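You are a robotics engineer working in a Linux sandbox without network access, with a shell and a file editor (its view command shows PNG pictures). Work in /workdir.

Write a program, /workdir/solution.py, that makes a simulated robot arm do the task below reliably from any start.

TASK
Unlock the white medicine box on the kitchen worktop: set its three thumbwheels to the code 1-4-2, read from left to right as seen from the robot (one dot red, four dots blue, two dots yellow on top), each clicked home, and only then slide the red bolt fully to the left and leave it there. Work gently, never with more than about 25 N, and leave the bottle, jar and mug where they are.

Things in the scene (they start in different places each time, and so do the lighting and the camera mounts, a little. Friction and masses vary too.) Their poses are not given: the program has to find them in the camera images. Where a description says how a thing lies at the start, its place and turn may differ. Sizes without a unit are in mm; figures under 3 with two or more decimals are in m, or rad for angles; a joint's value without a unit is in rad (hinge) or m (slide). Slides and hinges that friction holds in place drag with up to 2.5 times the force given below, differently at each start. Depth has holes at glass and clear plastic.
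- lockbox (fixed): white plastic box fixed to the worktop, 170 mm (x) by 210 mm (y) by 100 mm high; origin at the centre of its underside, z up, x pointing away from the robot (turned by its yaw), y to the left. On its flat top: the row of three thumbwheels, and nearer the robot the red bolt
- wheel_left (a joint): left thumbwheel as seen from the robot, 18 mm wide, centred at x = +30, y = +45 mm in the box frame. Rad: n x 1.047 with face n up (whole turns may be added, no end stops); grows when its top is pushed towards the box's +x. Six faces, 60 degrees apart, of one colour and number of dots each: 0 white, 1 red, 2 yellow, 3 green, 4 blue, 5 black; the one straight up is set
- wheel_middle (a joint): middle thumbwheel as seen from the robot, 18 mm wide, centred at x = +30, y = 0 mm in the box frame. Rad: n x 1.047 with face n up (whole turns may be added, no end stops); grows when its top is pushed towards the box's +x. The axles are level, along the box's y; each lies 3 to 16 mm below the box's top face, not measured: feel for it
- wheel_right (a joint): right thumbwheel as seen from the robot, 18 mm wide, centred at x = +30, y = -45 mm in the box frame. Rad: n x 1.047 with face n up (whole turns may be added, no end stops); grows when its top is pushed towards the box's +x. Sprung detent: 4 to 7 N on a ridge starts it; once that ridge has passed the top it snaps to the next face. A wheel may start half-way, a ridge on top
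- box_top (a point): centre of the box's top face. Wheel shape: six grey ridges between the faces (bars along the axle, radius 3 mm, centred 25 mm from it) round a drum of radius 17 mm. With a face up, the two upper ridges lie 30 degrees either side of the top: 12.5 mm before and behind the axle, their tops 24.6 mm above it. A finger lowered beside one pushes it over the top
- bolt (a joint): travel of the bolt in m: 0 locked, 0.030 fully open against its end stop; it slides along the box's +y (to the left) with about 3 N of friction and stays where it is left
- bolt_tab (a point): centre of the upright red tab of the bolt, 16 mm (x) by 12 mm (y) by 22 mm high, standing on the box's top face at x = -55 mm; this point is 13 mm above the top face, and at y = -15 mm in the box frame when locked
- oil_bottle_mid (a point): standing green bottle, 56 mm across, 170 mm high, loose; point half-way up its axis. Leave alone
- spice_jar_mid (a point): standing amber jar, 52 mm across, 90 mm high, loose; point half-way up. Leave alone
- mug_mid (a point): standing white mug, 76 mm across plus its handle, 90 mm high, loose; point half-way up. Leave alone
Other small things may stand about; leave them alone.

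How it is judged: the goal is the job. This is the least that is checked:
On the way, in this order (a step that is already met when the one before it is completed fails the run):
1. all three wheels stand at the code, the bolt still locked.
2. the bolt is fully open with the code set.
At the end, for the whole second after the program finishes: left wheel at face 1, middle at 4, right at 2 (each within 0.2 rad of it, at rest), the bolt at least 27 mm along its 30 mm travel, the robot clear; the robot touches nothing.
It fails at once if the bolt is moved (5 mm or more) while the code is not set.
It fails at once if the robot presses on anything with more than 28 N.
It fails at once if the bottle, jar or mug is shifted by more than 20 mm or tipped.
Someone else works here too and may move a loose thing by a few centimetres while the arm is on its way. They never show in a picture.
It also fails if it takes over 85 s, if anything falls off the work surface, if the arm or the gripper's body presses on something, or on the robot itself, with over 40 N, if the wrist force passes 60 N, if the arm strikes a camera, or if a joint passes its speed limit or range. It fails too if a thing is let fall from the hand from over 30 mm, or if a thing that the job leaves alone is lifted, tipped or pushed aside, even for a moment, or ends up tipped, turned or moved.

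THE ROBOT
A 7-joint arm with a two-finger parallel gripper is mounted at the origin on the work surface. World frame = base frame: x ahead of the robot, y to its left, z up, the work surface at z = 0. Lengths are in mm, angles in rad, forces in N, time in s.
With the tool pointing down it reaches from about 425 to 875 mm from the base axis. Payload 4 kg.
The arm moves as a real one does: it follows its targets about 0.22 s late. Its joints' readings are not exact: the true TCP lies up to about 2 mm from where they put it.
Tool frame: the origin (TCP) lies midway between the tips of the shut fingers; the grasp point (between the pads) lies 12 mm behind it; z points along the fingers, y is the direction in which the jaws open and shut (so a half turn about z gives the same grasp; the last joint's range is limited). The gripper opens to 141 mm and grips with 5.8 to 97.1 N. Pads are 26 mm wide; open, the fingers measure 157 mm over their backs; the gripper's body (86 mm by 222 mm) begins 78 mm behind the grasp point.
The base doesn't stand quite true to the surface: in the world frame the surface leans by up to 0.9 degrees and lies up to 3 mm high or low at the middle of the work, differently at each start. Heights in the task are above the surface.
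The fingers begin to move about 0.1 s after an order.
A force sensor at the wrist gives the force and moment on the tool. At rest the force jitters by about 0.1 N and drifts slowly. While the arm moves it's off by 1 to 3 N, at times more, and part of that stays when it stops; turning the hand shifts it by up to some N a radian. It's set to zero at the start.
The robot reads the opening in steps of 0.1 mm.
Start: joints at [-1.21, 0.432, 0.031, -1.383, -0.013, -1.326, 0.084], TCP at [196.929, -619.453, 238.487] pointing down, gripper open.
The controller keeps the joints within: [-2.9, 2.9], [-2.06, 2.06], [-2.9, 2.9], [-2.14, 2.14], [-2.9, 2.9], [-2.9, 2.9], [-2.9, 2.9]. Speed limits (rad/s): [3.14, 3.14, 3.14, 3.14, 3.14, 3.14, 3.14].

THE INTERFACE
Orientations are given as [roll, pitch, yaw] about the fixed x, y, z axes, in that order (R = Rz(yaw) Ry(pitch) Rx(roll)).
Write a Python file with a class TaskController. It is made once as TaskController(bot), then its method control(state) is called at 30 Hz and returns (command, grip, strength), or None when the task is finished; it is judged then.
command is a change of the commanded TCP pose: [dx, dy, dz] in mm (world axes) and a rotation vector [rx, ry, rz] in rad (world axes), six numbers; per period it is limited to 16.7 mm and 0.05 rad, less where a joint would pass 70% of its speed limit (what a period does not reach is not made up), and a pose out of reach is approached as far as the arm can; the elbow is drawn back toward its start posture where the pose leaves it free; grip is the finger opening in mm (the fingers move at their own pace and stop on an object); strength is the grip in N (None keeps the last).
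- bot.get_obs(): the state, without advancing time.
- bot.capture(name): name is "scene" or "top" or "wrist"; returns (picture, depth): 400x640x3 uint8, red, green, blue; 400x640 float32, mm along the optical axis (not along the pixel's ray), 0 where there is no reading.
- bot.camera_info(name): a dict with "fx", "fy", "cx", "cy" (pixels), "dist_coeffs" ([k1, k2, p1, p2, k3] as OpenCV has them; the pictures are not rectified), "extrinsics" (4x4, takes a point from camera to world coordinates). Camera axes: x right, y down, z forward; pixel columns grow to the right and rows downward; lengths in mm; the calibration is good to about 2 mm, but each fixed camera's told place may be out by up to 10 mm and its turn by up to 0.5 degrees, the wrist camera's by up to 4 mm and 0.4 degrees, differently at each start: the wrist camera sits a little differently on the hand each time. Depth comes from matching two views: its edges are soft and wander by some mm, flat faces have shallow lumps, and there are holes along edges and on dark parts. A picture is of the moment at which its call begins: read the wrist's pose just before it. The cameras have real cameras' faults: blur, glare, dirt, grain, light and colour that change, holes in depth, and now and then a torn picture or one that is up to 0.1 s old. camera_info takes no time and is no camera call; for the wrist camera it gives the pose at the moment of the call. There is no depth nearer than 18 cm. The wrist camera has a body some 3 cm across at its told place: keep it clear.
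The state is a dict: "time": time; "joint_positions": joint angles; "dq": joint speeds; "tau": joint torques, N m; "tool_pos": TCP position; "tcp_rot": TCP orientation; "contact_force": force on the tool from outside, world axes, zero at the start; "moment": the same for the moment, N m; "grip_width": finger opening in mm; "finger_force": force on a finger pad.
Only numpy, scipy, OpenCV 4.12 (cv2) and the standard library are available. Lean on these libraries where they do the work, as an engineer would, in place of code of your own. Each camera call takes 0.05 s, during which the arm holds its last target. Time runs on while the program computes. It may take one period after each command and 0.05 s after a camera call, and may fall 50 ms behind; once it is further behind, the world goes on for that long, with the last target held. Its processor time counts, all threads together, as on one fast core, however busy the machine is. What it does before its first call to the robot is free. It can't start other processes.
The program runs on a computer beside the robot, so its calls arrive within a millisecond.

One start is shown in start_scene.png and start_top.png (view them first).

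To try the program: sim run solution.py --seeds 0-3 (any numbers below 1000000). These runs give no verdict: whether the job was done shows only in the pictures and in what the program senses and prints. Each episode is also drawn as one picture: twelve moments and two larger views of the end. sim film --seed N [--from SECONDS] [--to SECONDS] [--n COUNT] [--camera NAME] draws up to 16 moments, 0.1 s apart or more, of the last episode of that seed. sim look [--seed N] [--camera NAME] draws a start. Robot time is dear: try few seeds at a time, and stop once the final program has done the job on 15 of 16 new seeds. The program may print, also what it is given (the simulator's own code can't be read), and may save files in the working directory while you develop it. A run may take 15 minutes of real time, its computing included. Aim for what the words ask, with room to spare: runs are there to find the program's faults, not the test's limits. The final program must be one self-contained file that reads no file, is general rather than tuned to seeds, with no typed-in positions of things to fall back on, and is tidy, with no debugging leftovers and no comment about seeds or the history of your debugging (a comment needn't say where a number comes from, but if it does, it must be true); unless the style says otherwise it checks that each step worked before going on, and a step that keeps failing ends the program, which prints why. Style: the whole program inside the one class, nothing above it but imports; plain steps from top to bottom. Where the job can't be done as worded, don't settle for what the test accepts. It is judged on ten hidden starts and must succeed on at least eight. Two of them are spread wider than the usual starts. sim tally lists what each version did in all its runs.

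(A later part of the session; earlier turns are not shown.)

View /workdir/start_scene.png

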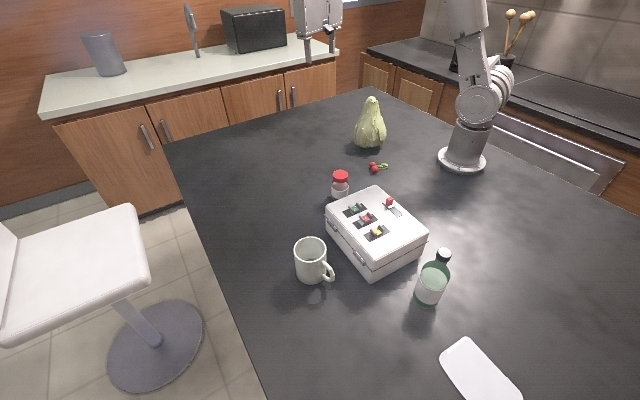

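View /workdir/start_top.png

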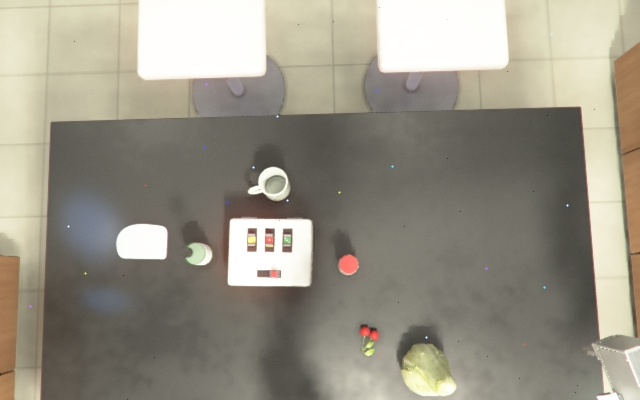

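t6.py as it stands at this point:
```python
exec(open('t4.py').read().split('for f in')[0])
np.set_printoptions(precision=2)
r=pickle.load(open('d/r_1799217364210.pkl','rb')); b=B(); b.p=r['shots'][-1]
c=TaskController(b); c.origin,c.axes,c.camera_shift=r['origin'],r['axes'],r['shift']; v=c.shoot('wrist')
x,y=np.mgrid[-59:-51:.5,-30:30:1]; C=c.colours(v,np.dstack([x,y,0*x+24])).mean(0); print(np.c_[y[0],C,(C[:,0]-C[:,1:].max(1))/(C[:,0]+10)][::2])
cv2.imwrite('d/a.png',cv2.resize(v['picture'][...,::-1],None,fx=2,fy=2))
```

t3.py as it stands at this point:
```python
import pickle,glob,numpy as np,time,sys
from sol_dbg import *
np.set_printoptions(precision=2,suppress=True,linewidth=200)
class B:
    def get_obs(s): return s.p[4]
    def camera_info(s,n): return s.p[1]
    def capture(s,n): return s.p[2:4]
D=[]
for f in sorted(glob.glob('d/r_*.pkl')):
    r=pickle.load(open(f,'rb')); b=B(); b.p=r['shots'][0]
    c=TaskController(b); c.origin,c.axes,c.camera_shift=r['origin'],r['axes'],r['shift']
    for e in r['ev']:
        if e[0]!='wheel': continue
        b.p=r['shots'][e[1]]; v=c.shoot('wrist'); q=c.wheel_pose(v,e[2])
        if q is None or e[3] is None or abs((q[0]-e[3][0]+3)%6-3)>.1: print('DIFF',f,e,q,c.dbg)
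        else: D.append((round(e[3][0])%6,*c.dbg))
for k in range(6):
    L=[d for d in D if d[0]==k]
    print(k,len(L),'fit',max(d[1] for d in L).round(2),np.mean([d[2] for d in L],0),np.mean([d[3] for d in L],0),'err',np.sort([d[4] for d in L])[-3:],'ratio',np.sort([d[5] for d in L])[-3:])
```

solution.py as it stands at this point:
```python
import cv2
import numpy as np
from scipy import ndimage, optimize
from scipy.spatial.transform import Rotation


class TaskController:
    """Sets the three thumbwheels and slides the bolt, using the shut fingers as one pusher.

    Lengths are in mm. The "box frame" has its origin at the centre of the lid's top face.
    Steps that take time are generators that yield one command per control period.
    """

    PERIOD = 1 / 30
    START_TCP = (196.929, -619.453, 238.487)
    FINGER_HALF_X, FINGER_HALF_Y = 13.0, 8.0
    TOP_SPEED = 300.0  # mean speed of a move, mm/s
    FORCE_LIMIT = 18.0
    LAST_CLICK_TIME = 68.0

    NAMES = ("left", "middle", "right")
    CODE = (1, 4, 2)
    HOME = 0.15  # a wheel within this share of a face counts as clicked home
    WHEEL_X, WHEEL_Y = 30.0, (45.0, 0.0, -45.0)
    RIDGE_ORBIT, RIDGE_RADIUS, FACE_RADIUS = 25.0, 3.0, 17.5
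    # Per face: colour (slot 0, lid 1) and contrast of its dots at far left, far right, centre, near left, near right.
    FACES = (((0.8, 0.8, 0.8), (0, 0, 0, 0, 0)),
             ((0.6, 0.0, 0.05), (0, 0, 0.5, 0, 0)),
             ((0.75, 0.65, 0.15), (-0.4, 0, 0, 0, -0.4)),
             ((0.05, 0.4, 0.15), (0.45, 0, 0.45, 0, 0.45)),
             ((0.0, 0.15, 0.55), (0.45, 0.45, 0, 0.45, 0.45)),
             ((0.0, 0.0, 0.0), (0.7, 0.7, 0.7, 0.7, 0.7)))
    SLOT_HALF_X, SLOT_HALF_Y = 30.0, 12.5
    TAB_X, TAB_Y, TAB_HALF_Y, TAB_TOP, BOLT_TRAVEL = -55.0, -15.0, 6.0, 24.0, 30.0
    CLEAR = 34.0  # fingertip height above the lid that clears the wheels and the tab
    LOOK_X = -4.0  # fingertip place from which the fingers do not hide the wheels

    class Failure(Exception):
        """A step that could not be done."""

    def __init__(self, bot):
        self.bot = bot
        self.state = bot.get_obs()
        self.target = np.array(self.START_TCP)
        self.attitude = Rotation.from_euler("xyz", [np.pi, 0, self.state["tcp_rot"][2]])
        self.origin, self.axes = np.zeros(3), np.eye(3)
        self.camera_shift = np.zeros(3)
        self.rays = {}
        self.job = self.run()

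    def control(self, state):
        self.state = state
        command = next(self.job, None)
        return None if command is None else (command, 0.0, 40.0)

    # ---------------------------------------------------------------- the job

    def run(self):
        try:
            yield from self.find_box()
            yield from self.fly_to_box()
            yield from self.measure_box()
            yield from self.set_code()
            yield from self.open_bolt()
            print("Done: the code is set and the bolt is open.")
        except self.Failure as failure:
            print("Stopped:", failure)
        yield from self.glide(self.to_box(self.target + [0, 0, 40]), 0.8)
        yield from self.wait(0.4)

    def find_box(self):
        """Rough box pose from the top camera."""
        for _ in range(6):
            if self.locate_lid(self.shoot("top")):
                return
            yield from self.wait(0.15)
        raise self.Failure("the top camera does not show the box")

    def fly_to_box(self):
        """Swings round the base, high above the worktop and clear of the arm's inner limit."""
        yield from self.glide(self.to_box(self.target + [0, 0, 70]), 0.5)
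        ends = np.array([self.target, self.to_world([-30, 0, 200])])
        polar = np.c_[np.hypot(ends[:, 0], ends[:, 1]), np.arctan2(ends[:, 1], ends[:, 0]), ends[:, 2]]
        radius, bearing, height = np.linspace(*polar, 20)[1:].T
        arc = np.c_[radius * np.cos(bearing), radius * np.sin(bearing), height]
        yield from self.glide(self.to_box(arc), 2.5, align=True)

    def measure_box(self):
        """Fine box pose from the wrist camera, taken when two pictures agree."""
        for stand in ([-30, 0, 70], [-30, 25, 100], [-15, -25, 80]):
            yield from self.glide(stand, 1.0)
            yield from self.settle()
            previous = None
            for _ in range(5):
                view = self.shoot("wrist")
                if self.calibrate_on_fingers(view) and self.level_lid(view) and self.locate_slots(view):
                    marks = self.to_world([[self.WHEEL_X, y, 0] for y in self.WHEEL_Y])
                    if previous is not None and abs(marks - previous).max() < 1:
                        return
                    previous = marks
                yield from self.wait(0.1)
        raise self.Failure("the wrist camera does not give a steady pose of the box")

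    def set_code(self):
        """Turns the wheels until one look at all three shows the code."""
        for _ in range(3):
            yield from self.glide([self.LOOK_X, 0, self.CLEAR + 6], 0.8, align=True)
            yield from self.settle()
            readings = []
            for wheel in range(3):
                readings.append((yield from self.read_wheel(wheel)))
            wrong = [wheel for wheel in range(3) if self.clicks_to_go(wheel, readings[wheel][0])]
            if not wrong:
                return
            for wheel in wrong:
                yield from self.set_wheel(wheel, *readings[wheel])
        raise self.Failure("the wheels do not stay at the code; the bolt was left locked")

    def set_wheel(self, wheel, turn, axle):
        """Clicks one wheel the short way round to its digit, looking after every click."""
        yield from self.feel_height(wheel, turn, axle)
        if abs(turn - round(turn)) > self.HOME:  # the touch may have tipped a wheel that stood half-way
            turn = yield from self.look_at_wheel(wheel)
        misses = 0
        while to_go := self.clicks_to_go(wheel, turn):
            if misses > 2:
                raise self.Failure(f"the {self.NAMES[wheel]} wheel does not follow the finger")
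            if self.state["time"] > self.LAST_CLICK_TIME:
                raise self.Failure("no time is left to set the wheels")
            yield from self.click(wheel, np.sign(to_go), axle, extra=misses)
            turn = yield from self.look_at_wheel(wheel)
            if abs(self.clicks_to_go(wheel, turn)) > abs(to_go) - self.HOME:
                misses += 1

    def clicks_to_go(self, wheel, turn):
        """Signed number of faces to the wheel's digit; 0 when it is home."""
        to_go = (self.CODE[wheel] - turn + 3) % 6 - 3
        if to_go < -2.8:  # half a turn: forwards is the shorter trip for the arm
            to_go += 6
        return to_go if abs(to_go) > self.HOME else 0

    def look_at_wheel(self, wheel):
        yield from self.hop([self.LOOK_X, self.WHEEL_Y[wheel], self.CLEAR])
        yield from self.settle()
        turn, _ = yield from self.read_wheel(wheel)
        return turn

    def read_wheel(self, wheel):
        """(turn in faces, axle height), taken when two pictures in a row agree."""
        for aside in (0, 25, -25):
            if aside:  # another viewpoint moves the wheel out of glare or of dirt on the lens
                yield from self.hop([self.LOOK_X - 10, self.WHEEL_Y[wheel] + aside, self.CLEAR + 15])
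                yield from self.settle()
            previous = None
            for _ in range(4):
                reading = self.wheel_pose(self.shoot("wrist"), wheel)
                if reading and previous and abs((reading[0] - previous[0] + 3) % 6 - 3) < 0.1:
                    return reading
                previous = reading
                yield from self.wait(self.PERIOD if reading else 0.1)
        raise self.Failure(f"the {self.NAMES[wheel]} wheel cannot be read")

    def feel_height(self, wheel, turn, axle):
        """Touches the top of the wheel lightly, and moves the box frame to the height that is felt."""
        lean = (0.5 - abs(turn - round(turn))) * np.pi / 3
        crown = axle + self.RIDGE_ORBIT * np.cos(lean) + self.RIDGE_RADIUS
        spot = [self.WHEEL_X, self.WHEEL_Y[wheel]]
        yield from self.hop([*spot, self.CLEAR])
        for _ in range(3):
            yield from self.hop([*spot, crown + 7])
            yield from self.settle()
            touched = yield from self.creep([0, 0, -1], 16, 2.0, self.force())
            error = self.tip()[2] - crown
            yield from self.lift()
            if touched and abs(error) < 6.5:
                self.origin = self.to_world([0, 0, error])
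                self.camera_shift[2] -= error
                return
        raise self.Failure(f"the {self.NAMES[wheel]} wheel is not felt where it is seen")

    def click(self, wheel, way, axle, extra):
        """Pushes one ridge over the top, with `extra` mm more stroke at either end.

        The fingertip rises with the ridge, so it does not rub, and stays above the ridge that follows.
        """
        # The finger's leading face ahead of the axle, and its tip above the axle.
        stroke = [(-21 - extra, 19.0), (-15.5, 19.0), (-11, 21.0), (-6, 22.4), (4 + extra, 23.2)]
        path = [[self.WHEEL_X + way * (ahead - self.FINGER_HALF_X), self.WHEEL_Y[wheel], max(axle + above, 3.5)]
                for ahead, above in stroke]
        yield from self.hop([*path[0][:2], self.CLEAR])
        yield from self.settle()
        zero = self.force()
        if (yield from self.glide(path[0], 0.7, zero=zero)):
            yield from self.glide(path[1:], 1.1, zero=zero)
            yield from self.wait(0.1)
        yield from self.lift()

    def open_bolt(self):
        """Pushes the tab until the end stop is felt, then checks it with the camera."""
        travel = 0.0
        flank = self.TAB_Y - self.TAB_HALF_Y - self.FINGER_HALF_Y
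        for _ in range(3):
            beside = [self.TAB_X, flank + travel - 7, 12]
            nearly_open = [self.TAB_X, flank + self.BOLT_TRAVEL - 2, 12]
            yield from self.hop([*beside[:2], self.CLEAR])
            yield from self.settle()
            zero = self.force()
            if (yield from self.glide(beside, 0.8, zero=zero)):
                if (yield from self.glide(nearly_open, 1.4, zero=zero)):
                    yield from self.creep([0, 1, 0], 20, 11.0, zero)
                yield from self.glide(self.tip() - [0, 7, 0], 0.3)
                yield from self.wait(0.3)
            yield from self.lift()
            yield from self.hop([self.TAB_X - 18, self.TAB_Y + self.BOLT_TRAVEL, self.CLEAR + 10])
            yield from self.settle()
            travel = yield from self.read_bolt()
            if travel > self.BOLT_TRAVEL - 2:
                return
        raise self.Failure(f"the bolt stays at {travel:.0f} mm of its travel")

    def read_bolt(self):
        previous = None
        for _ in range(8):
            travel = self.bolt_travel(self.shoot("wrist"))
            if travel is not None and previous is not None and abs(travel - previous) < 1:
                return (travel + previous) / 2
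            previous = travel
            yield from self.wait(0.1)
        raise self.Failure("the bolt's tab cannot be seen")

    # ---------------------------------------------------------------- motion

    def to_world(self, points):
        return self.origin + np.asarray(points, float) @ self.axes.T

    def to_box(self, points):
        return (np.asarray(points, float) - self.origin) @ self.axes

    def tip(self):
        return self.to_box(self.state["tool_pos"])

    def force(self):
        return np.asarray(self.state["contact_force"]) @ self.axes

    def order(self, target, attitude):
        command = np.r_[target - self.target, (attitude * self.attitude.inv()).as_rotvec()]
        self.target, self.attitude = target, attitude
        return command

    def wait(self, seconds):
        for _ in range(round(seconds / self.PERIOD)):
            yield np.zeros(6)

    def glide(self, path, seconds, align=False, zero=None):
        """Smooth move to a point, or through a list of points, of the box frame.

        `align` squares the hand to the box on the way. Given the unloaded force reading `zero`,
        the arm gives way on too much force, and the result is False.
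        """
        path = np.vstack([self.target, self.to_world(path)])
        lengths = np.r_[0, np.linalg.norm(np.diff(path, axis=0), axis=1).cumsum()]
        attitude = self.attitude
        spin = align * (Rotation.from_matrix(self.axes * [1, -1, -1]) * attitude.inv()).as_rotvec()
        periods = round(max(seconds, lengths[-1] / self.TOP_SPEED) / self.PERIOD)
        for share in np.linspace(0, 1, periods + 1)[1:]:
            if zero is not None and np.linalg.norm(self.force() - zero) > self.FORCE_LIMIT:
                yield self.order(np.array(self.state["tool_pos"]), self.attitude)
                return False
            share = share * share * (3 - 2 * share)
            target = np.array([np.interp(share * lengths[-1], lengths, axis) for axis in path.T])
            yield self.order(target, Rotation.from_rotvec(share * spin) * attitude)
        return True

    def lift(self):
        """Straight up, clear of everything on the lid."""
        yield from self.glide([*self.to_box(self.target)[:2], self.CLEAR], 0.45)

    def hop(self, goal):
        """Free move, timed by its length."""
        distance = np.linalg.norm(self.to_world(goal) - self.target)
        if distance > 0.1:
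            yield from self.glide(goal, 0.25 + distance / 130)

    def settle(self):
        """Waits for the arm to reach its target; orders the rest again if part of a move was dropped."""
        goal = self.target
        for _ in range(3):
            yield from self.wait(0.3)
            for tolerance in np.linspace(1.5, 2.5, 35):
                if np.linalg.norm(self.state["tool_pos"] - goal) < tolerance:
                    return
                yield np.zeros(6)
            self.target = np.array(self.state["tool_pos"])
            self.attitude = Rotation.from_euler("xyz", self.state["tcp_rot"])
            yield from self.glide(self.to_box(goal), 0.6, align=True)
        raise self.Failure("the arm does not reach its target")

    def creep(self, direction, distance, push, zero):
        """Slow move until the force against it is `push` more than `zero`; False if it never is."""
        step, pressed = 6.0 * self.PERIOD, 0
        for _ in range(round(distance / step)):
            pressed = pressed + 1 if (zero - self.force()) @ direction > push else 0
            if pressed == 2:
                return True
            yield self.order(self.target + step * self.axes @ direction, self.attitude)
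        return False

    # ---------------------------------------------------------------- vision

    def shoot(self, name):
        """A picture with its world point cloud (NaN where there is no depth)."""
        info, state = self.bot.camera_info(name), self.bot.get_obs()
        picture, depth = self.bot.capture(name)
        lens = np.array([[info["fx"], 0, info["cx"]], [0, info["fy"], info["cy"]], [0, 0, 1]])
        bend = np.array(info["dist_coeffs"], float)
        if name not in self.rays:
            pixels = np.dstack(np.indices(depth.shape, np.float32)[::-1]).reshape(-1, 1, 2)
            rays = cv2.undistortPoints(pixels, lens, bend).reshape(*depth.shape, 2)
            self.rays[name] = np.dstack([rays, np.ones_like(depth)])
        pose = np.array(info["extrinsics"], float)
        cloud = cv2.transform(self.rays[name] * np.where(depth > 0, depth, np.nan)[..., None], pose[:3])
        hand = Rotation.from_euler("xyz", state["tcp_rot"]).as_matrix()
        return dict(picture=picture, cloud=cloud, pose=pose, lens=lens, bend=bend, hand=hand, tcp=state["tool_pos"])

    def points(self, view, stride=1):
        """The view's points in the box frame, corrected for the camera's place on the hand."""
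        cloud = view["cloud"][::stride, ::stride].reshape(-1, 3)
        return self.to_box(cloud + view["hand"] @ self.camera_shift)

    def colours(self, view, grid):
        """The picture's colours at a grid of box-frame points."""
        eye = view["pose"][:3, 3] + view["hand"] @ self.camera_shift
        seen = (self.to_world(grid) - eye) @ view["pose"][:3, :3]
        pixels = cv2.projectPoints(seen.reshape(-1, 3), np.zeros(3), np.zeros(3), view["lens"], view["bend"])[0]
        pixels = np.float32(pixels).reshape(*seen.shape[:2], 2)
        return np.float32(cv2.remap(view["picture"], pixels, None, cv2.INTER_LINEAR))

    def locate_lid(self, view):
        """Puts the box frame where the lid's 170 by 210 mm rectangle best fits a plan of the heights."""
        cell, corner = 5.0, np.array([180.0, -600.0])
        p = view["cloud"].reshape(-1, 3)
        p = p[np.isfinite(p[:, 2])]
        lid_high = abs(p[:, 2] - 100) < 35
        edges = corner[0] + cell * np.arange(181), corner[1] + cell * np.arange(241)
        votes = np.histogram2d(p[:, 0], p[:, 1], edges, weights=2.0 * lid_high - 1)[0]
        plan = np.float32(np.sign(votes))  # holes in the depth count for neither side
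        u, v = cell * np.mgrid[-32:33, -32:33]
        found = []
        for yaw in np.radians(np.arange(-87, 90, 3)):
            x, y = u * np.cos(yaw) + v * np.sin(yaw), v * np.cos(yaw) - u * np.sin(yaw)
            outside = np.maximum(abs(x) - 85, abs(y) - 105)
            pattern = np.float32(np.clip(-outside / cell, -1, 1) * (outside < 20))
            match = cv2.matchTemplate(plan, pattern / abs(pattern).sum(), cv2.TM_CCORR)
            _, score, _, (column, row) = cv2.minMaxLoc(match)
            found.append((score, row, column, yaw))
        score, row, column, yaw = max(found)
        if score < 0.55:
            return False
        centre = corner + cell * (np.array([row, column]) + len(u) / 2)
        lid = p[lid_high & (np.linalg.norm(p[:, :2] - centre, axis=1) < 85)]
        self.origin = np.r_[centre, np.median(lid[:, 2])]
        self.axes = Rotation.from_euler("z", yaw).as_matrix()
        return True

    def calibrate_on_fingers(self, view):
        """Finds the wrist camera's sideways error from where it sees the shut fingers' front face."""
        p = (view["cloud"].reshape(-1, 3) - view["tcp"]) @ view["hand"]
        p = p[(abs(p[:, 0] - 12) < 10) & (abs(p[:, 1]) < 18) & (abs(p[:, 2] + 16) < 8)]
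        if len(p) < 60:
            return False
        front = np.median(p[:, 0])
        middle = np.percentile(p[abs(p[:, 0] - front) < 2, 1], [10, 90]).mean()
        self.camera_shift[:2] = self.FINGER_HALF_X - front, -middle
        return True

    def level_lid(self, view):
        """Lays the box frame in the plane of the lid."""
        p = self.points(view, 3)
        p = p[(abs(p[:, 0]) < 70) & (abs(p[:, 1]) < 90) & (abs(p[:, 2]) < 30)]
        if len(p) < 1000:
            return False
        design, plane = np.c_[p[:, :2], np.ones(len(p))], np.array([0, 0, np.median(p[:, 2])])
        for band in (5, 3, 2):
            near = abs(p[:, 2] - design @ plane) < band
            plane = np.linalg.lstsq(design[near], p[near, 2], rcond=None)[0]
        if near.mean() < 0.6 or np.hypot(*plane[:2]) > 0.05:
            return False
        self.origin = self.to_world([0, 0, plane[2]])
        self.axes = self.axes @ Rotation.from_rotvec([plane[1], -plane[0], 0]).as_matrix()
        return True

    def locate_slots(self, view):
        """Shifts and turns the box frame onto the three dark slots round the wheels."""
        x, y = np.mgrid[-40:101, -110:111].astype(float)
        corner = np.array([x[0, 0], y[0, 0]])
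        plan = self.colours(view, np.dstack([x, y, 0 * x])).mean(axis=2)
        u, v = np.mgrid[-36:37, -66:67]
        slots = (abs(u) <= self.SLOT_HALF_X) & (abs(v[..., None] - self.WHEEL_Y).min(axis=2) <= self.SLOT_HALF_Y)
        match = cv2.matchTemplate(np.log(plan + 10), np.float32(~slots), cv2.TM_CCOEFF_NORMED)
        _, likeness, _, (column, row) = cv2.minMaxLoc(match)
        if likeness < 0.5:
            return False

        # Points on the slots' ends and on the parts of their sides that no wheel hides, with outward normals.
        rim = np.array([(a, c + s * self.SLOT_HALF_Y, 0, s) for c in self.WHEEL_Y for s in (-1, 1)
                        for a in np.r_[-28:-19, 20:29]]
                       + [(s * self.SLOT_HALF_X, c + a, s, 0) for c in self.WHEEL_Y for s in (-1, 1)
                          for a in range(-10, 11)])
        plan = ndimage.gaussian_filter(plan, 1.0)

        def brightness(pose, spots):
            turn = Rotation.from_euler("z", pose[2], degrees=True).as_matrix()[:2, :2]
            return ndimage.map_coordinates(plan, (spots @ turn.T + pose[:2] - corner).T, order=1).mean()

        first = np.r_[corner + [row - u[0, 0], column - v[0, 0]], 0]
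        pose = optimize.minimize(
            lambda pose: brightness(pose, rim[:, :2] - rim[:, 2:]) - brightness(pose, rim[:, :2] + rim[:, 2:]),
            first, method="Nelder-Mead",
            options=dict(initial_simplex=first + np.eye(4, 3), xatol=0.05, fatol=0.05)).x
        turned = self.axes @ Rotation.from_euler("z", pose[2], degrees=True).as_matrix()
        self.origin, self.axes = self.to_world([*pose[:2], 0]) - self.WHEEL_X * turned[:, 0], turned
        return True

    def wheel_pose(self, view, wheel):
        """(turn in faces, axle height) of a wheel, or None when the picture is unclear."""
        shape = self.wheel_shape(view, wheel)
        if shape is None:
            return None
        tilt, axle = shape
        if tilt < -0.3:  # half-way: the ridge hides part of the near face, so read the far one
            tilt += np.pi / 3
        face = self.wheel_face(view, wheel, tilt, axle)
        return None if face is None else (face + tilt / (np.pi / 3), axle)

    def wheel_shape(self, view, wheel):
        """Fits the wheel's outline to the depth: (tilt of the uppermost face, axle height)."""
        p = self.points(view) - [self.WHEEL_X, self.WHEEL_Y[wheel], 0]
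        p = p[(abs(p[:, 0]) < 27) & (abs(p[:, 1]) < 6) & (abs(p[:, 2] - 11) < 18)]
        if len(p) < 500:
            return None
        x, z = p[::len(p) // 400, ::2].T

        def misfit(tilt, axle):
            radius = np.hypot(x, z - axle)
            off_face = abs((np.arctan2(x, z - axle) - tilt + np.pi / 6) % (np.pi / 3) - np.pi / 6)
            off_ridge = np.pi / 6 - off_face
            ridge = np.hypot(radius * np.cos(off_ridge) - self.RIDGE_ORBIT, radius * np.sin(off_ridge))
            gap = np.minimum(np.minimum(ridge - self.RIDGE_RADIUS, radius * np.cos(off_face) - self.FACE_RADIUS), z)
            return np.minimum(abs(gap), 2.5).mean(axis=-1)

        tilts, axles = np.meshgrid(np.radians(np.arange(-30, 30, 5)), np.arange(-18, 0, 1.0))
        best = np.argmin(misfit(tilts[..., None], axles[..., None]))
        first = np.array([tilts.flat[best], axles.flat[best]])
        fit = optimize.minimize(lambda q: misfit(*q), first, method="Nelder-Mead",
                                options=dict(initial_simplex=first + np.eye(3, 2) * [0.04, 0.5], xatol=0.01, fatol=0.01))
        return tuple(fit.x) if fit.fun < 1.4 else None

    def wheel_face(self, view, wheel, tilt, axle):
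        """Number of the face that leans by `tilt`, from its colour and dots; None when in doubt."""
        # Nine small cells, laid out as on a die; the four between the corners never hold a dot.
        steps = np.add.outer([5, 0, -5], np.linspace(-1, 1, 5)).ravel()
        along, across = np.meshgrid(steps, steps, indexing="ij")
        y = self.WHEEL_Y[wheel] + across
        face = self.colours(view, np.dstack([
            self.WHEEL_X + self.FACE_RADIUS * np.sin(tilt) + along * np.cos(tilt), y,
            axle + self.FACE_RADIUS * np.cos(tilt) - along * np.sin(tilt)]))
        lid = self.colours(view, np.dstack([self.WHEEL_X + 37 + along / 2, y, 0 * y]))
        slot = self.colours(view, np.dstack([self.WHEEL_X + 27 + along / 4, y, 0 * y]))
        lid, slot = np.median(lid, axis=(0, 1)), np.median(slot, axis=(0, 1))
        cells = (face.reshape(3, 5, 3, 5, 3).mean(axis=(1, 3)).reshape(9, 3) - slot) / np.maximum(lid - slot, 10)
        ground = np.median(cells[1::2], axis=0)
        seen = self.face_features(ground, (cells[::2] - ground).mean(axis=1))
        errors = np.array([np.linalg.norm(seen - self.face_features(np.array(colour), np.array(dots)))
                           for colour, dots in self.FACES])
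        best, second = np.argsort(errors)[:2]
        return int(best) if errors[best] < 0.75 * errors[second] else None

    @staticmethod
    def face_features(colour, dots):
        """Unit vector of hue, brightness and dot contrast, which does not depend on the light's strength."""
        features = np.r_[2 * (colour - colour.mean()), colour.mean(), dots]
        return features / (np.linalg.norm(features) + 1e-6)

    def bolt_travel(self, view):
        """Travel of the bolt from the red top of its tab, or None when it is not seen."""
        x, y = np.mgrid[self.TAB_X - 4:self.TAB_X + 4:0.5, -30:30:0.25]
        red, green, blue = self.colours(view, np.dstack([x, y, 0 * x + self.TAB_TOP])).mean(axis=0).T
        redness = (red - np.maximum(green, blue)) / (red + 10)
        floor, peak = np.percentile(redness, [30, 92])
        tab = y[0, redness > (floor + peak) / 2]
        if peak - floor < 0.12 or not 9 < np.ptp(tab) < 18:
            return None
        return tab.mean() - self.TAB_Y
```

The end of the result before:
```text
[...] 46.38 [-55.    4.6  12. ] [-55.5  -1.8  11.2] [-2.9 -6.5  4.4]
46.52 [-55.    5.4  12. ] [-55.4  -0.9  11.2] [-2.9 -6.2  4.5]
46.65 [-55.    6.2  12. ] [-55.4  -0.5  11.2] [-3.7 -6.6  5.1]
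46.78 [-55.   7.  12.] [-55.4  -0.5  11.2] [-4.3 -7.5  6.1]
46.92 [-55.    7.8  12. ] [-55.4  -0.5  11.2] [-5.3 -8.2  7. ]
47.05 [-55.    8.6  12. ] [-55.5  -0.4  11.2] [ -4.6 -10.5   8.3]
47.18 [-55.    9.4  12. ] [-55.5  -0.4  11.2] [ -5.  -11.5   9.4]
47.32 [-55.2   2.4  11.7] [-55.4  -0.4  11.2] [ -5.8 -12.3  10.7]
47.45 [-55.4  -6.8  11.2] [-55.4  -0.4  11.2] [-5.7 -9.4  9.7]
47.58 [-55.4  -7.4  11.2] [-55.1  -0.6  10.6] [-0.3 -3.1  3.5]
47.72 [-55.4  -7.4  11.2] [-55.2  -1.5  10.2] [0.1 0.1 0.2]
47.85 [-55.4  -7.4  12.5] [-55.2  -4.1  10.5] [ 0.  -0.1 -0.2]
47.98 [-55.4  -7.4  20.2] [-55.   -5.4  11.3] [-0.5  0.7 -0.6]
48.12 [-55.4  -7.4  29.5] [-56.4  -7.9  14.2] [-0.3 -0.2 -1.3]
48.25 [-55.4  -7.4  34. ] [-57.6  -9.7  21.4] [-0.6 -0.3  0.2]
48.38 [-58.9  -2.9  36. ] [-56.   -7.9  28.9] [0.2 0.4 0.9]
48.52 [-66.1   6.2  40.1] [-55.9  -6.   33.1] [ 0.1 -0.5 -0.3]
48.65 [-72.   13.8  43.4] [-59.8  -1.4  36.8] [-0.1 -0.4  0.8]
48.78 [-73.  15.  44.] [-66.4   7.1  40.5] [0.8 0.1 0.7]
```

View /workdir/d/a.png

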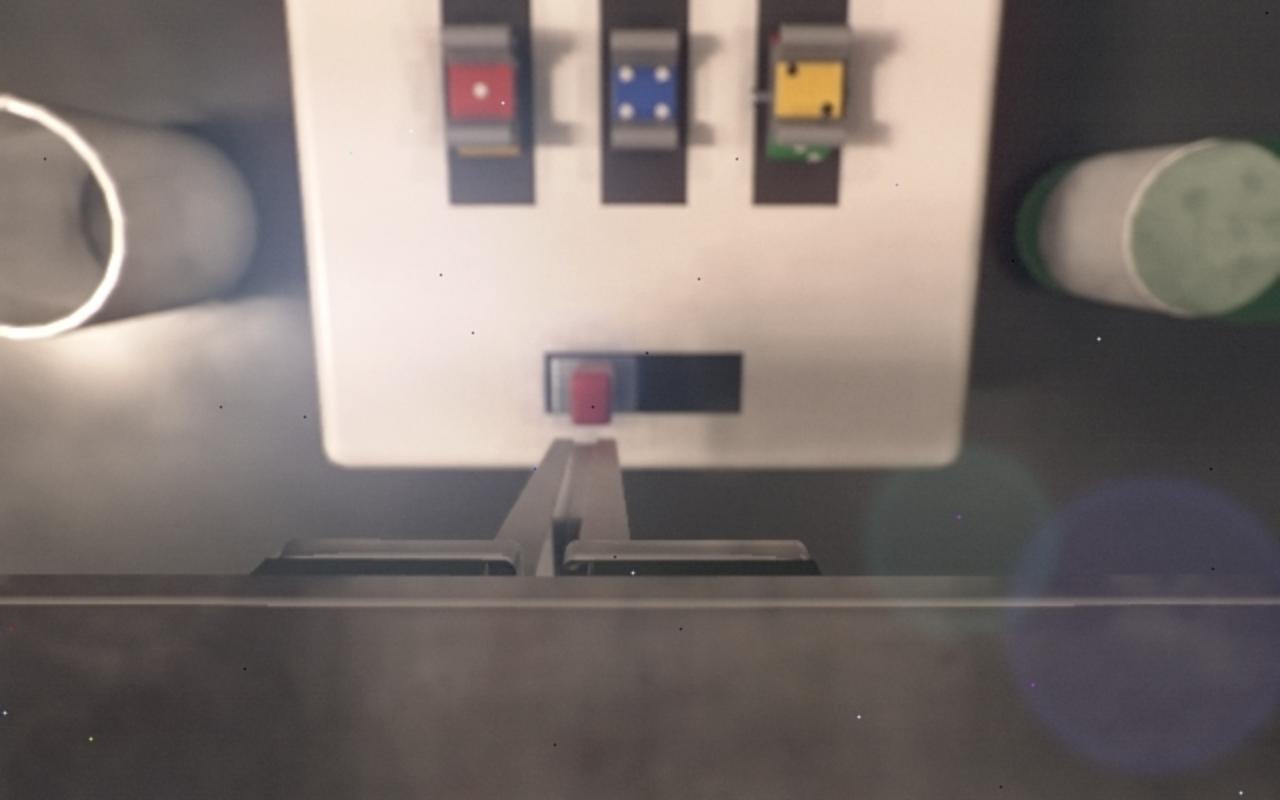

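```bash
cd /workdir; python3 - <<'E'
import re
s=open('sol_dbg.py').read()
i=s.index('    def bolt_travel')
s=s[:i]+'''    def bolt_travel(self, view):
        """Travel of the bolt from the red top of its tab, or None when it is not seen."""
        step = 0.25
        x, y = np.mgrid[self.TAB_X - 4:self.TAB_X + 4:0.5, -32:32:step]
        red, green, _ = self.colours(view, np.dstack([x, y, 0 * x + self.TAB_TOP])).mean(axis=0).T
        redness = (red - green) / (red + 10)
        width = round(2 * self.TAB_HALF_Y / step)
        on_tab = ndimage.uniform_filter1d(redness, width)
        stripe = 3 * (on_tab - ndimage.uniform_filter1d(redness, width * 3 // 2))
        self.dbg = stripe.max()
        return y[0, stripe.argmax()] - self.TAB_Y if stripe.max() > 0.1 else None
'''
def sub(a,b):
    global s
    assert a in s,a
    s=s.replace(a,b)
sub("        stripe = 3 * (on_tab - ndimage.uniform_filter1d(redness, width * 3 // 2))\n","        stripe = 3 * (on_tab - ndimage.uniform_filter1d(redness, width * 3 // 2))  # tab minus its two flanks\n")
sub("self.creep([0, 1, 0], 20, 11.0, zero)","self.creep([0, 1, 0], 20, 4.5)")
sub("16, 2.0, self.force())","16, 2.0)")
sub('''distance, push, zero):
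        """Slow move until the force against it is `push` more than `zero`; False if it never is."""
        step, pressed = 6.0 * self.PERIOD, 0''','''distance, push):
        """Slow move until the force against it has grown by `push`; False if it never does."""
        step, zero, pressed = 6.0 * self.PERIOD, self.force(), 0''')
open('sol_dbg.py','w').write(s)
open('solution.py','w').write(re.sub(r' *self\.dbg.*\n','',s))
E
cat > t6.py <<'E'
exec(open('t4.py').read().split('for f in')[0])
for f in sorted(glob.glob('d/r_*.pkl')):
  r=pickle.load(open(f,'rb')); b=B(); b.p=r['shots'][-1]
  c=TaskController(b); c.origin,c.axes,c.camera_shift=r['origin'],r['axes'],r['shift']; o=[]
  for k in (-1,-2,1):
    b.p=r['shots'][k]; o+=[c.bolt_travel(c.shoot('wrist')),round(float(c.dbg),2)]
  print(*o,r['ev'][-1])
E
python3 t6.py; python3 t3.py; cat solution.py
```

```text
29.25 0.39 29.25 0.38 -0.25 0.41 ('bolt', 32, np.float64(29.25))
29.75 0.31 29.75 0.3 0.25 0.37 ('bolt', 36, np.float64(29.5))
29.5 0.44 29.5 0.43 0.0 0.25 ('bolt', 25, np.float64(29.375))
30.25 0.38 30.25 0.38 0.75 0.25 ('bolt', 26, np.float64(30.125))
30.0 0.37 29.75 0.37 -4.75 0.24 ('bolt', 26, np.float64(29.625))
29.75 0.46 29.75 0.46 0.0 0.35 ('bolt', 30, np.float64(29.75))
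29.5 0.31 29.5 0.31 -2.75 0.17 ('bolt', 32, np.float64(29.375))
29.75 0.44 29.75 0.44 -0.25 0.44 ('bolt', 32, np.float64(29.75))
30.5 0.43 30.5 0.43 1.0 0.41 ('bolt', 26, np.float64(30.375))
30.0 0.43 29.75 0.43 0.5 0.4 ('bolt', 26, np.float64(29.875))
29.25 0.45 29.25 0.43 -4.25 0.24 ('bolt', 28, np.float64(29.25))
30.0 0.3 29.75 0.3 None 0.04 ('bolt', 36, None)
30.0 0.36 30.0 0.36 0.25 0.37 ('bolt', 32, np.float64(29.75))
0 27 fit 0.84 [0.78 0.8  0.8 ] [ 0.01 -0.06  0.08  0.01 -0.08] err [0.48 0.61 0.66] ratio [0.48 0.58 0.64]
1 70 fit 0.86 [0.58 0.   0.02] [-0.01 -0.01  0.52  0.   -0.03] err [0.37 0.44 0.5 ] ratio [0.36 0.41 0.47]
2 82 fit 0.85 [0.77 0.67 0.17] [-0.4  -0.01  0.05 -0.02 -0.43] err [0.41 0.41 0.45] ratio [0.41 0.44 0.47]
3 46 fit 0.84 [0.04 0.42 0.13] [ 0.44 -0.02  0.51  0.01  0.41] err [0.44 0.44 0.49] ratio [0.48 0.49 0.53]
4 76 fit 0.81 [-0.01  0.15  0.56] [0.45 0.44 0.05 0.48 0.44] err [0.38 0.4  0.4 ] ratio [0.48 0.49 0.49]
5 27 fit 0.83 [-0.05 -0.02 -0.  ] [0.74 0.69 0.77 0.71 0.65] err [0.26 0.39 0.42] ratio [0.37 0.6  0.63]
import cv2
import numpy as np
from scipy import ndimage, optimize
from scipy.spatial.transform import Rotation


class TaskController:
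    """Sets the three thumbwheels and slides the bolt, using the shut fingers as one pusher.

    Lengths are in mm. The "box frame" has its origin at the centre of the lid's top face.
    Steps that take time are generators that yield one command per control period.
    """

    PERIOD = 1 / 30
    START_TCP = (196.929, -619.453, 238.487)
    FINGER_HALF_X, FINGER_HALF_Y = 13.0, 8.0
    TOP_SPEED = 300.0  # mean speed of a move, mm/s
    FORCE_LIMIT = 18.0
    LAST_CLICK_TIME = 68.0

    NAMES = ("left", "middle", "right")
    CODE = (1, 4, 2)
    HOME = 0.15  # a wheel within this share of a face counts as clicked home
    WHEEL_X, WHEEL_Y = 30.0, (45.0, 0.0, -45.0)
    RIDGE_ORBIT, RIDGE_RADIUS, FACE_RADIUS = 25.0, 3.0, 17.5
    # Per face: colour (slot 0, lid 1) and contrast of its dots at far left, far right, centre, near left, near right.
    FACES = (((0.8, 0.8, 0.8), (0, 0, 0, 0, 0)),
             ((0.6, 0.0, 0.05), (0, 0, 0.5, 0, 0)),
             ((0.75, 0.65, 0.15), (-0.4, 0, 0, 0, -0.4)),
             ((0.05, 0.4, 0.15), (0.45, 0, 0.45, 0, 0.45)),
             ((0.0, 0.15, 0.55), (0.45, 0.45, 0, 0.45, 0.45)),
             ((0.0, 0.0, 0.0), (0.7, 0.7, 0.7, 0.7, 0.7)))
    SLOT_HALF_X, SLOT_HALF_Y = 30.0, 12.5
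    TAB_X, TAB_Y, TAB_HALF_Y, TAB_TOP, BOLT_TRAVEL = -55.0, -15.0, 6.0, 24.0, 30.0
    CLEAR = 34.0  # fingertip height above the lid that clears the wheels and the tab
    LOOK_X = -4.0  # fingertip place from which the fingers do not hide the wheels

    class Failure(Exception):
        """A step that could not be done."""

    def __init__(self, bot):
        self.bot = bot
        self.state = bot.get_obs()
        self.target = np.array(self.START_TCP)
        self.attitude = Rotation.from_euler("xyz", [np.pi, 0, self.state["tcp_rot"][2]])
        self.origin, self.axes = np.zeros(3), np.eye(3)
        self.camera_shift = np.zeros(3)
        self.rays = {}
        self.job = self.run()

    def control(self, state):
        self.state = state
        command = next(self.job, None)
        return None if command is None else (command, 0.0, 40.0)

    # ---------------------------------------------------------------- the job

    def run(self):
        try:
            yield from self.find_box()
            yield from self.fly_to_box()
            yield from self.measure_box()
            yield from self.set_code()
            yield from self.open_bolt()
            print("Done: the code is set and the bolt is open.")
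        except self.Failure as failure:
            print("Stopped:", failure)
        yield from self.glide(self.to_box(self.target + [0, 0, 40]), 0.8)
        yield from self.wait(0.4)

    def find_box(self):
        """Rough box pose from the top camera."""
        for _ in range(6):
            if self.locate_lid(self.shoot("top")):
                return
            yield from self.wait(0.15)
        raise self.Failure("the top camera does not show the box")

    def fly_to_box(self):
        """Swings round the base, high above the worktop and clear of the arm's inner limit."""
        yield from self.glide(self.to_box(self.target + [0, 0, 70]), 0.5)
        ends = np.array([self.target, self.to_world([-30, 0, 200])])
        polar = np.c_[np.hypot(ends[:, 0], ends[:, 1]), np.arctan2(ends[:, 1], ends[:, 0]), ends[:, 2]]
        radius, bearing, height = np.linspace(*polar, 20)[1:].T
        arc = np.c_[radius * np.cos(bearing), radius * np.sin(bearing), height]
        yield from self.glide(self.to_box(arc), 2.5, align=True)

    def measure_box(self):
        """Fine box pose from the wrist camera, taken when two pictures agree."""
        for stand in ([-30, 0, 70], [-30, 25, 100], [-15, -25, 80]):
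            yield from self.glide(stand, 1.0)
            yield from self.settle()
            previous = None
            for _ in range(5):
                view = self.shoot("wrist")
                if self.calibrate_on_fingers(view) and self.level_lid(view) and self.locate_slots(view):
                    marks = self.to_world([[self.WHEEL_X, y, 0] for y in self.WHEEL_Y])
                    if previous is not None and abs(marks - previous).max() < 1:
                        return
                    previous = marks
                yield from self.wait(0.1)
        raise self.Failure("the wrist camera does not give a steady pose of the box")

    def set_code(self):
        """Turns the wheels until one look at all three shows the code."""
        for _ in range(3):
            yield from self.glide([self.LOOK_X, 0, self.CLEAR + 6], 0.8, align=True)
            yield from self.settle()
            readings = []
            for wheel in range(3):
                readings.append((yield from self.read_wheel(wheel)))
            wrong = [wheel for wheel in range(3) if self.clicks_to_go(wheel, readings[wheel][0])]
            if not wrong:
                return
            for wheel in wrong:
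                yield from self.set_wheel(wheel, *readings[wheel])
        raise self.Failure("the wheels do not stay at the code; the bolt was left locked")

    def set_wheel(self, wheel, turn, axle):
        """Clicks one wheel the short way round to its digit, looking after every click."""
        yield from self.feel_height(wheel, turn, axle)
        if abs(turn - round(turn)) > self.HOME:  # the touch may have tipped a wheel that stood half-way
            turn = yield from self.look_at_wheel(wheel)
        misses = 0
        while to_go := self.clicks_to_go(wheel, turn):
            if misses > 2:
                raise self.Failure(f"the {self.NAMES[wheel]} wheel does not follow the finger")
            if self.state["time"] > self.LAST_CLICK_TIME:
                raise self.Failure("no time is left to set the wheels")
            yield from self.click(wheel, np.sign(to_go), axle, extra=misses)
            turn = yield from self.look_at_wheel(wheel)
            if abs(self.clicks_to_go(wheel, turn)) > abs(to_go) - self.HOME:
                misses += 1

    def clicks_to_go(self, wheel, turn):
        """Signed number of faces to the wheel's digit; 0 when it is home."""
        to_go = (self.CODE[wheel] - turn + 3) % 6 - 3
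        if to_go < -2.8:  # half a turn: forwards is the shorter trip for the arm
            to_go += 6
        return to_go if abs(to_go) > self.HOME else 0

    def look_at_wheel(self, wheel):
        yield from self.hop([self.LOOK_X, self.WHEEL_Y[wheel], self.CLEAR])
        yield from self.settle()
        turn, _ = yield from self.read_wheel(wheel)
        return turn

    def read_wheel(self, wheel):
        """(turn in faces, axle height), taken when two pictures in a row agree."""
        for aside in (0, 25, -25):
            if aside:  # another viewpoint moves the wheel out of glare or of dirt on the lens
                yield from self.hop([self.LOOK_X - 10, self.WHEEL_Y[wheel] + aside, self.CLEAR + 15])
                yield from self.settle()
            previous = None
            for _ in range(4):
                reading = self.wheel_pose(self.shoot("wrist"), wheel)
                if reading and previous and abs((reading[0] - previous[0] + 3) % 6 - 3) < 0.1:
                    return reading
                previous = reading
                yield from self.wait(self.PERIOD if reading else 0.1)
        raise self.Failure(f"the {self.NAMES[wheel]} wheel cannot be read")

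    def feel_height(self, wheel, turn, axle):
        """Touches the top of the wheel lightly, and moves the box frame to the height that is felt."""
        lean = (0.5 - abs(turn - round(turn))) * np.pi / 3
        crown = axle + self.RIDGE_ORBIT * np.cos(lean) + self.RIDGE_RADIUS
        spot = [self.WHEEL_X, self.WHEEL_Y[wheel]]
        yield from self.hop([*spot, self.CLEAR])
        for _ in range(3):
            yield from self.hop([*spot, crown + 7])
            yield from self.settle()
            touched = yield from self.creep([0, 0, -1], 16, 2.0)
            error = self.tip()[2] - crown
            yield from self.lift()
            if touched and abs(error) < 6.5:
                self.origin = self.to_world([0, 0, error])
                self.camera_shift[2] -= error
                return
        raise self.Failure(f"the {self.NAMES[wheel]} wheel is not felt where it is seen")

    def click(self, wheel, way, axle, extra):
        """Pushes one ridge over the top, with `extra` mm more stroke at either end.

        The fingertip rises with the ridge, so it does not rub, and stays above the ridge that follows.
        """
        # The finger's leading face ahead of the axle, and its tip above the axle.
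        stroke = [(-21 - extra, 19.0), (-15.5, 19.0), (-11, 21.0), (-6, 22.4), (4 + extra, 23.2)]
        path = [[self.WHEEL_X + way * (ahead - self.FINGER_HALF_X), self.WHEEL_Y[wheel], max(axle + above, 3.5)]
                for ahead, above in stroke]
        yield from self.hop([*path[0][:2], self.CLEAR])
        yield from self.settle()
        zero = self.force()
        if (yield from self.glide(path[0], 0.7, zero=zero)):
            yield from self.glide(path[1:], 1.1, zero=zero)
            yield from self.wait(0.1)
        yield from self.lift()

    def open_bolt(self):
        """Pushes the tab until the end stop is felt, then checks it with the camera."""
        travel = 0.0
        flank = self.TAB_Y - self.TAB_HALF_Y - self.FINGER_HALF_Y
        for _ in range(3):
            beside = [self.TAB_X, flank + travel - 7, 12]
            nearly_open = [self.TAB_X, flank + self.BOLT_TRAVEL - 2, 12]
            yield from self.hop([*beside[:2], self.CLEAR])
            yield from self.settle()
            zero = self.force()
            if (yield from self.glide(beside, 0.8, zero=zero)):
                if (yield from self.glide(nearly_open, 1.4, zero=zero)):
                    yield from self.creep([0, 1, 0], 20, 4.5)
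                yield from self.glide(self.tip() - [0, 7, 0], 0.3)
                yield from self.wait(0.3)
            yield from self.lift()
            yield from self.hop([self.TAB_X - 18, self.TAB_Y + self.BOLT_TRAVEL, self.CLEAR + 10])
            yield from self.settle()
            travel = yield from self.read_bolt()
            if travel > self.BOLT_TRAVEL - 2:
                return
        raise self.Failure(f"the bolt stays at {travel:.0f} mm of its travel")

    def read_bolt(self):
        previous = None
        for _ in range(8):
            travel = self.bolt_travel(self.shoot("wrist"))
            if travel is not None and previous is not None and abs(travel - previous) < 1:
                return (travel + previous) / 2
            previous = travel
            yield from self.wait(0.1)
        raise self.Failure("the bolt's tab cannot be seen")

    # ---------------------------------------------------------------- motion

    def to_world(self, points):
        return self.origin + np.asarray(points, float) @ self.axes.T

    def to_box(self, points):
        return (np.asarray(points, float) - self.origin) @ self.axes

    def tip(self):
        return self.to_box(self.state["tool_pos"])

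    def force(self):
        return np.asarray(self.state["contact_force"]) @ self.axes

    def order(self, target, attitude):
        command = np.r_[target - self.target, (attitude * self.attitude.inv()).as_rotvec()]
        self.target, self.attitude = target, attitude
        return command

    def wait(self, seconds):
        for _ in range(round(seconds / self.PERIOD)):
            yield np.zeros(6)

    def glide(self, path, seconds, align=False, zero=None):
        """Smooth move to a point, or through a list of points, of the box frame.

        `align` squares the hand to the box on the way. Given the unloaded force reading `zero`,
        the arm gives way on too much force, and the result is False.
        """
        path = np.vstack([self.target, self.to_world(path)])
        lengths = np.r_[0, np.linalg.norm(np.diff(path, axis=0), axis=1).cumsum()]
        attitude = self.attitude
        spin = align * (Rotation.from_matrix(self.axes * [1, -1, -1]) * attitude.inv()).as_rotvec()
        periods = round(max(seconds, lengths[-1] / self.TOP_SPEED) / self.PERIOD)
        for share in np.linspace(0, 1, periods + 1)[1:]:
            if zero is not None and np.linalg.norm(self.force() - zero) > self.FORCE_LIMIT:
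                yield self.order(np.array(self.state["tool_pos"]), self.attitude)
                return False
            share = share * share * (3 - 2 * share)
            target = np.array([np.interp(share * lengths[-1], lengths, axis) for axis in path.T])
            yield self.order(target, Rotation.from_rotvec(share * spin) * attitude)
        return True

    def lift(self):
        """Straight up, clear of everything on the lid."""
        yield from self.glide([*self.to_box(self.target)[:2], self.CLEAR], 0.45)

    def hop(self, goal):
        """Free move, timed by its length."""
        distance = np.linalg.norm(self.to_world(goal) - self.target)
        if distance > 0.1:
            yield from self.glide(goal, 0.25 + distance / 130)

    def settle(self):
        """Waits for the arm to reach its target; orders the rest again if part of a move was dropped."""
        goal = self.target
        for _ in range(3):
            yield from self.wait(0.3)
            for tolerance in np.linspace(1.5, 2.5, 35):
                if np.linalg.norm(self.state["tool_pos"] - goal) < tolerance:
                    return
                yield np.zeros(6)
            self.target = np.array(self.state["tool_pos"])
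            self.attitude = Rotation.from_euler("xyz", self.state["tcp_rot"])
            yield from self.glide(self.to_box(goal), 0.6, align=True)
        raise self.Failure("the arm does not reach its target")

    def creep(self, direction, distance, push):
        """Slow move until the force against it has grown by `push`; False if it never does."""
        step, zero, pressed = 6.0 * self.PERIOD, self.force(), 0
        for _ in range(round(distance / step)):
            pressed = pressed + 1 if (zero - self.force()) @ direction > push else 0
            if pressed == 2:
                return True
            yield self.order(self.target + step * self.axes @ direction, self.attitude)
        return False

    # ---------------------------------------------------------------- vision

    def shoot(self, name):
        """A picture with its world point cloud (NaN where there is no depth)."""
        info, state = self.bot.camera_info(name), self.bot.get_obs()
        picture, depth = self.bot.capture(name)
        lens = np.array([[info["fx"], 0, info["cx"]], [0, info["fy"], info["cy"]], [0, 0, 1]])
        bend = np.array(info["dist_coeffs"], float)
        if name not in self.rays:
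            pixels = np.dstack(np.indices(depth.shape, np.float32)[::-1]).reshape(-1, 1, 2)
            rays = cv2.undistortPoints(pixels, lens, bend).reshape(*depth.shape, 2)
            self.rays[name] = np.dstack([rays, np.ones_like(depth)])
        pose = np.array(info["extrinsics"], float)
        cloud = cv2.transform(self.rays[name] * np.where(depth > 0, depth, np.nan)[..., None], pose[:3])
        hand = Rotation.from_euler("xyz", state["tcp_rot"]).as_matrix()
        return dict(picture=picture, cloud=cloud, pose=pose, lens=lens, bend=bend, hand=hand, tcp=state["tool_pos"])

    def points(self, view, stride=1):
        """The view's points in the box frame, corrected for the camera's place on the hand."""
        cloud = view["cloud"][::stride, ::stride].reshape(-1, 3)
        return self.to_box(cloud + view["hand"] @ self.camera_shift)

    def colours(self, view, grid):
        """The picture's colours at a grid of box-frame points."""
        eye = view["pose"][:3, 3] + view["hand"] @ self.camera_shift
        seen = (self.to_world(grid) - eye) @ view["pose"][:3, :3]
        pixels = cv2.projectPoints(seen.reshape(-1, 3), np.zeros(3), np.zeros(3), view["lens"], view["bend"])[0]
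        pixels = np.float32(pixels).reshape(*seen.shape[:2], 2)
        return np.float32(cv2.remap(view["picture"], pixels, None, cv2.INTER_LINEAR))

    def locate_lid(self, view):
        """Puts the box frame where the lid's 170 by 210 mm rectangle best fits a plan of the heights."""
        cell, corner = 5.0, np.array([180.0, -600.0])
        p = view["cloud"].reshape(-1, 3)
        p = p[np.isfinite(p[:, 2])]
        lid_high = abs(p[:, 2] - 100) < 35
        edges = corner[0] + cell * np.arange(181), corner[1] + cell * np.arange(241)
        votes = np.histogram2d(p[:, 0], p[:, 1], edges, weights=2.0 * lid_high - 1)[0]
        plan = np.float32(np.sign(votes))  # holes in the depth count for neither side
        u, v = cell * np.mgrid[-32:33, -32:33]
        found = []
        for yaw in np.radians(np.arange(-87, 90, 3)):
            x, y = u * np.cos(yaw) + v * np.sin(yaw), v * np.cos(yaw) - u * np.sin(yaw)
            outside = np.maximum(abs(x) - 85, abs(y) - 105)
            pattern = np.float32(np.clip(-outside / cell, -1, 1) * (outside < 20))
            match = cv2.matchTemplate(plan, pattern / abs(pattern).sum(), cv2.TM_CCORR)
            _, score, _, (column, row) = cv2.minMaxLoc(match)
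            found.append((score, row, column, yaw))
        score, row, column, yaw = max(found)
        if score < 0.55:
            return False
        centre = corner + cell * (np.array([row, column]) + len(u) / 2)
        lid = p[lid_high & (np.linalg.norm(p[:, :2] - centre, axis=1) < 85)]
        self.origin = np.r_[centre, np.median(lid[:, 2])]
        self.axes = Rotation.from_euler("z", yaw).as_matrix()
        return True

    def calibrate_on_fingers(self, view):
        """Finds the wrist camera's sideways error from where it sees the shut fingers' front face."""
        p = (view["cloud"].reshape(-1, 3) - view["tcp"]) @ view["hand"]
        p = p[(abs(p[:, 0] - 12) < 10) & (abs(p[:, 1]) < 18) & (abs(p[:, 2] + 16) < 8)]
        if len(p) < 60:
            return False
        front = np.median(p[:, 0])
        middle = np.percentile(p[abs(p[:, 0] - front) < 2, 1], [10, 90]).mean()
        self.camera_shift[:2] = self.FINGER_HALF_X - front, -middle
        return True

    def level_lid(self, view):
        """Lays the box frame in the plane of the lid."""
        p = self.points(view, 3)
        p = p[(abs(p[:, 0]) < 70) & (abs(p[:, 1]) < 90) & (abs(p[:, 2]) < 30)]
        if len(p) < 1000:
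            return False
        design, plane = np.c_[p[:, :2], np.ones(len(p))], np.array([0, 0, np.median(p[:, 2])])
        for band in (5, 3, 2):
            near = abs(p[:, 2] - design @ plane) < band
            plane = np.linalg.lstsq(design[near], p[near, 2], rcond=None)[0]
        if near.mean() < 0.6 or np.hypot(*plane[:2]) > 0.05:
            return False
        self.origin = self.to_world([0, 0, plane[2]])
        self.axes = self.axes @ Rotation.from_rotvec([plane[1], -plane[0], 0]).as_matrix()
        return True

    def locate_slots(self, view):
        """Shifts and turns the box frame onto the three dark slots round the wheels."""
        x, y = np.mgrid[-40:101, -110:111].astype(float)
        corner = np.array([x[0, 0], y[0, 0]])
        plan = self.colours(view, np.dstack([x, y, 0 * x])).mean(axis=2)
        u, v = np.mgrid[-36:37, -66:67]
        slots = (abs(u) <= self.SLOT_HALF_X) & (abs(v[..., None] - self.WHEEL_Y).min(axis=2) <= self.SLOT_HALF_Y)
        match = cv2.matchTemplate(np.log(plan + 10), np.float32(~slots), cv2.TM_CCOEFF_NORMED)
        _, likeness, _, (column, row) = cv2.minMaxLoc(match)
        if likeness < 0.5:
            return False

        # Points on the slots' ends and on the parts of their sides that no wheel hides, with outward normals.
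        rim = np.array([(a, c + s * self.SLOT_HALF_Y, 0, s) for c in self.WHEEL_Y for s in (-1, 1)
                        for a in np.r_[-28:-19, 20:29]]
                       + [(s * self.SLOT_HALF_X, c + a, s, 0) for c in self.WHEEL_Y for s in (-1, 1)
                          for a in range(-10, 11)])
        plan = ndimage.gaussian_filter(plan, 1.0)

        def brightness(pose, spots):
            turn = Rotation.from_euler("z", pose[2], degrees=True).as_matrix()[:2, :2]
            return ndimage.map_coordinates(plan, (spots @ turn.T + pose[:2] - corner).T, order=1).mean()

        first = np.r_[corner + [row - u[0, 0], column - v[0, 0]], 0]
        pose = optimize.minimize(
            lambda pose: brightness(pose, rim[:, :2] - rim[:, 2:]) - brightness(pose, rim[:, :2] + rim[:, 2:]),
            first, method="Nelder-Mead",
            options=dict(initial_simplex=first + np.eye(4, 3), xatol=0.05, fatol=0.05)).x
        turned = self.axes @ Rotation.from_euler("z", pose[2], degrees=True).as_matrix()
        self.origin, self.axes = self.to_world([*pose[:2], 0]) - self.WHEEL_X * turned[:, 0], turned
        return True

    def wheel_pose(self, view, wheel):
        """(turn in faces, axle height) of a wheel, or None when the picture is unclear."""
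        shape = self.wheel_shape(view, wheel)
        if shape is None:
            return None
        tilt, axle = shape
        if tilt < -0.3:  # half-way: the ridge hides part of the near face, so read the far one
            tilt += np.pi / 3
        face = self.wheel_face(view, wheel, tilt, axle)
        return None if face is None else (face + tilt / (np.pi / 3), axle)

    def wheel_shape(self, view, wheel):
        """Fits the wheel's outline to the depth: (tilt of the uppermost face, axle height)."""
        p = self.points(view) - [self.WHEEL_X, self.WHEEL_Y[wheel], 0]
        p = p[(abs(p[:, 0]) < 27) & (abs(p[:, 1]) < 6) & (abs(p[:, 2] - 11) < 18)]
        if len(p) < 500:
            return None
        x, z = p[::len(p) // 400, ::2].T

        def misfit(tilt, axle):
            radius = np.hypot(x, z - axle)
            off_face = abs((np.arctan2(x, z - axle) - tilt + np.pi / 6) % (np.pi / 3) - np.pi / 6)
            off_ridge = np.pi / 6 - off_face
            ridge = np.hypot(radius * np.cos(off_ridge) - self.RIDGE_ORBIT, radius * np.sin(off_ridge))
            gap = np.minimum(np.minimum(ridge - self.RIDGE_RADIUS, radius * np.cos(off_face) - self.FACE_RADIUS), z)
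            return np.minimum(abs(gap), 2.5).mean(axis=-1)

        tilts, axles = np.meshgrid(np.radians(np.arange(-30, 30, 5)), np.arange(-18, 0, 1.0))
        best = np.argmin(misfit(tilts[..., None], axles[..., None]))
        first = np.array([tilts.flat[best], axles.flat[best]])
        fit = optimize.minimize(lambda q: misfit(*q), first, method="Nelder-Mead",
                                options=dict(initial_simplex=first + np.eye(3, 2) * [0.04, 0.5], xatol=0.01, fatol=0.01))
        return tuple(fit.x) if fit.fun < 1.4 else None

    def wheel_face(self, view, wheel, tilt, axle):
        """Number of the face that leans by `tilt`, from its colour and dots; None when in doubt."""
        # Nine small cells, laid out as on a die; the four between the corners never hold a dot.
        steps = np.add.outer([5, 0, -5], np.linspace(-1, 1, 5)).ravel()
        along, across = np.meshgrid(steps, steps, indexing="ij")
        y = self.WHEEL_Y[wheel] + across
        face = self.colours(view, np.dstack([
            self.WHEEL_X + self.FACE_RADIUS * np.sin(tilt) + along * np.cos(tilt), y,
            axle + self.FACE_RADIUS * np.cos(tilt) - along * np.sin(tilt)]))
        lid = self.colours(view, np.dstack([self.WHEEL_X + 37 + along / 2, y, 0 * y]))
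        slot = self.colours(view, np.dstack([self.WHEEL_X + 27 + along / 4, y, 0 * y]))
        lid, slot = np.median(lid, axis=(0, 1)), np.median(slot, axis=(0, 1))
        cells = (face.reshape(3, 5, 3, 5, 3).mean(axis=(1, 3)).reshape(9, 3) - slot) / np.maximum(lid - slot, 10)
        ground = np.median(cells[1::2], axis=0)
        seen = self.face_features(ground, (cells[::2] - ground).mean(axis=1))
        errors = np.array([np.linalg.norm(seen - self.face_features(np.array(colour), np.array(dots)))
                           for colour, dots in self.FACES])
        best, second = np.argsort(errors)[:2]
        return int(best) if errors[best] < 0.75 * errors[second] else None

    @staticmethod
    def face_features(colour, dots):
        """Unit vector of hue, brightness and dot contrast, which does not depend on the light's strength."""
        features = np.r_[2 * (colour - colour.mean()), colour.mean(), dots]
        return features / (np.linalg.norm(features) + 1e-6)

    def bolt_travel(self, view):
        """Travel of the bolt from the red top of its tab, or None when it is not seen."""
        step = 0.25
        x, y = np.mgrid[self.TAB_X - 4:self.TAB_X + 4:0.5, -32:32:step]
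        red, green, _ = self.colours(view, np.dstack([x, y, 0 * x + self.TAB_TOP])).mean(axis=0).T
        redness = (red - green) / (red + 10)
        width = round(2 * self.TAB_HALF_Y / step)
        on_tab = ndimage.uniform_filter1d(redness, width)
        stripe = 3 * (on_tab - ndimage.uniform_filter1d(redness, width * 3 // 2))  # tab minus its two flanks
        return y[0, stripe.argmax()] - self.TAB_Y if stripe.max() > 0.1 else None
```

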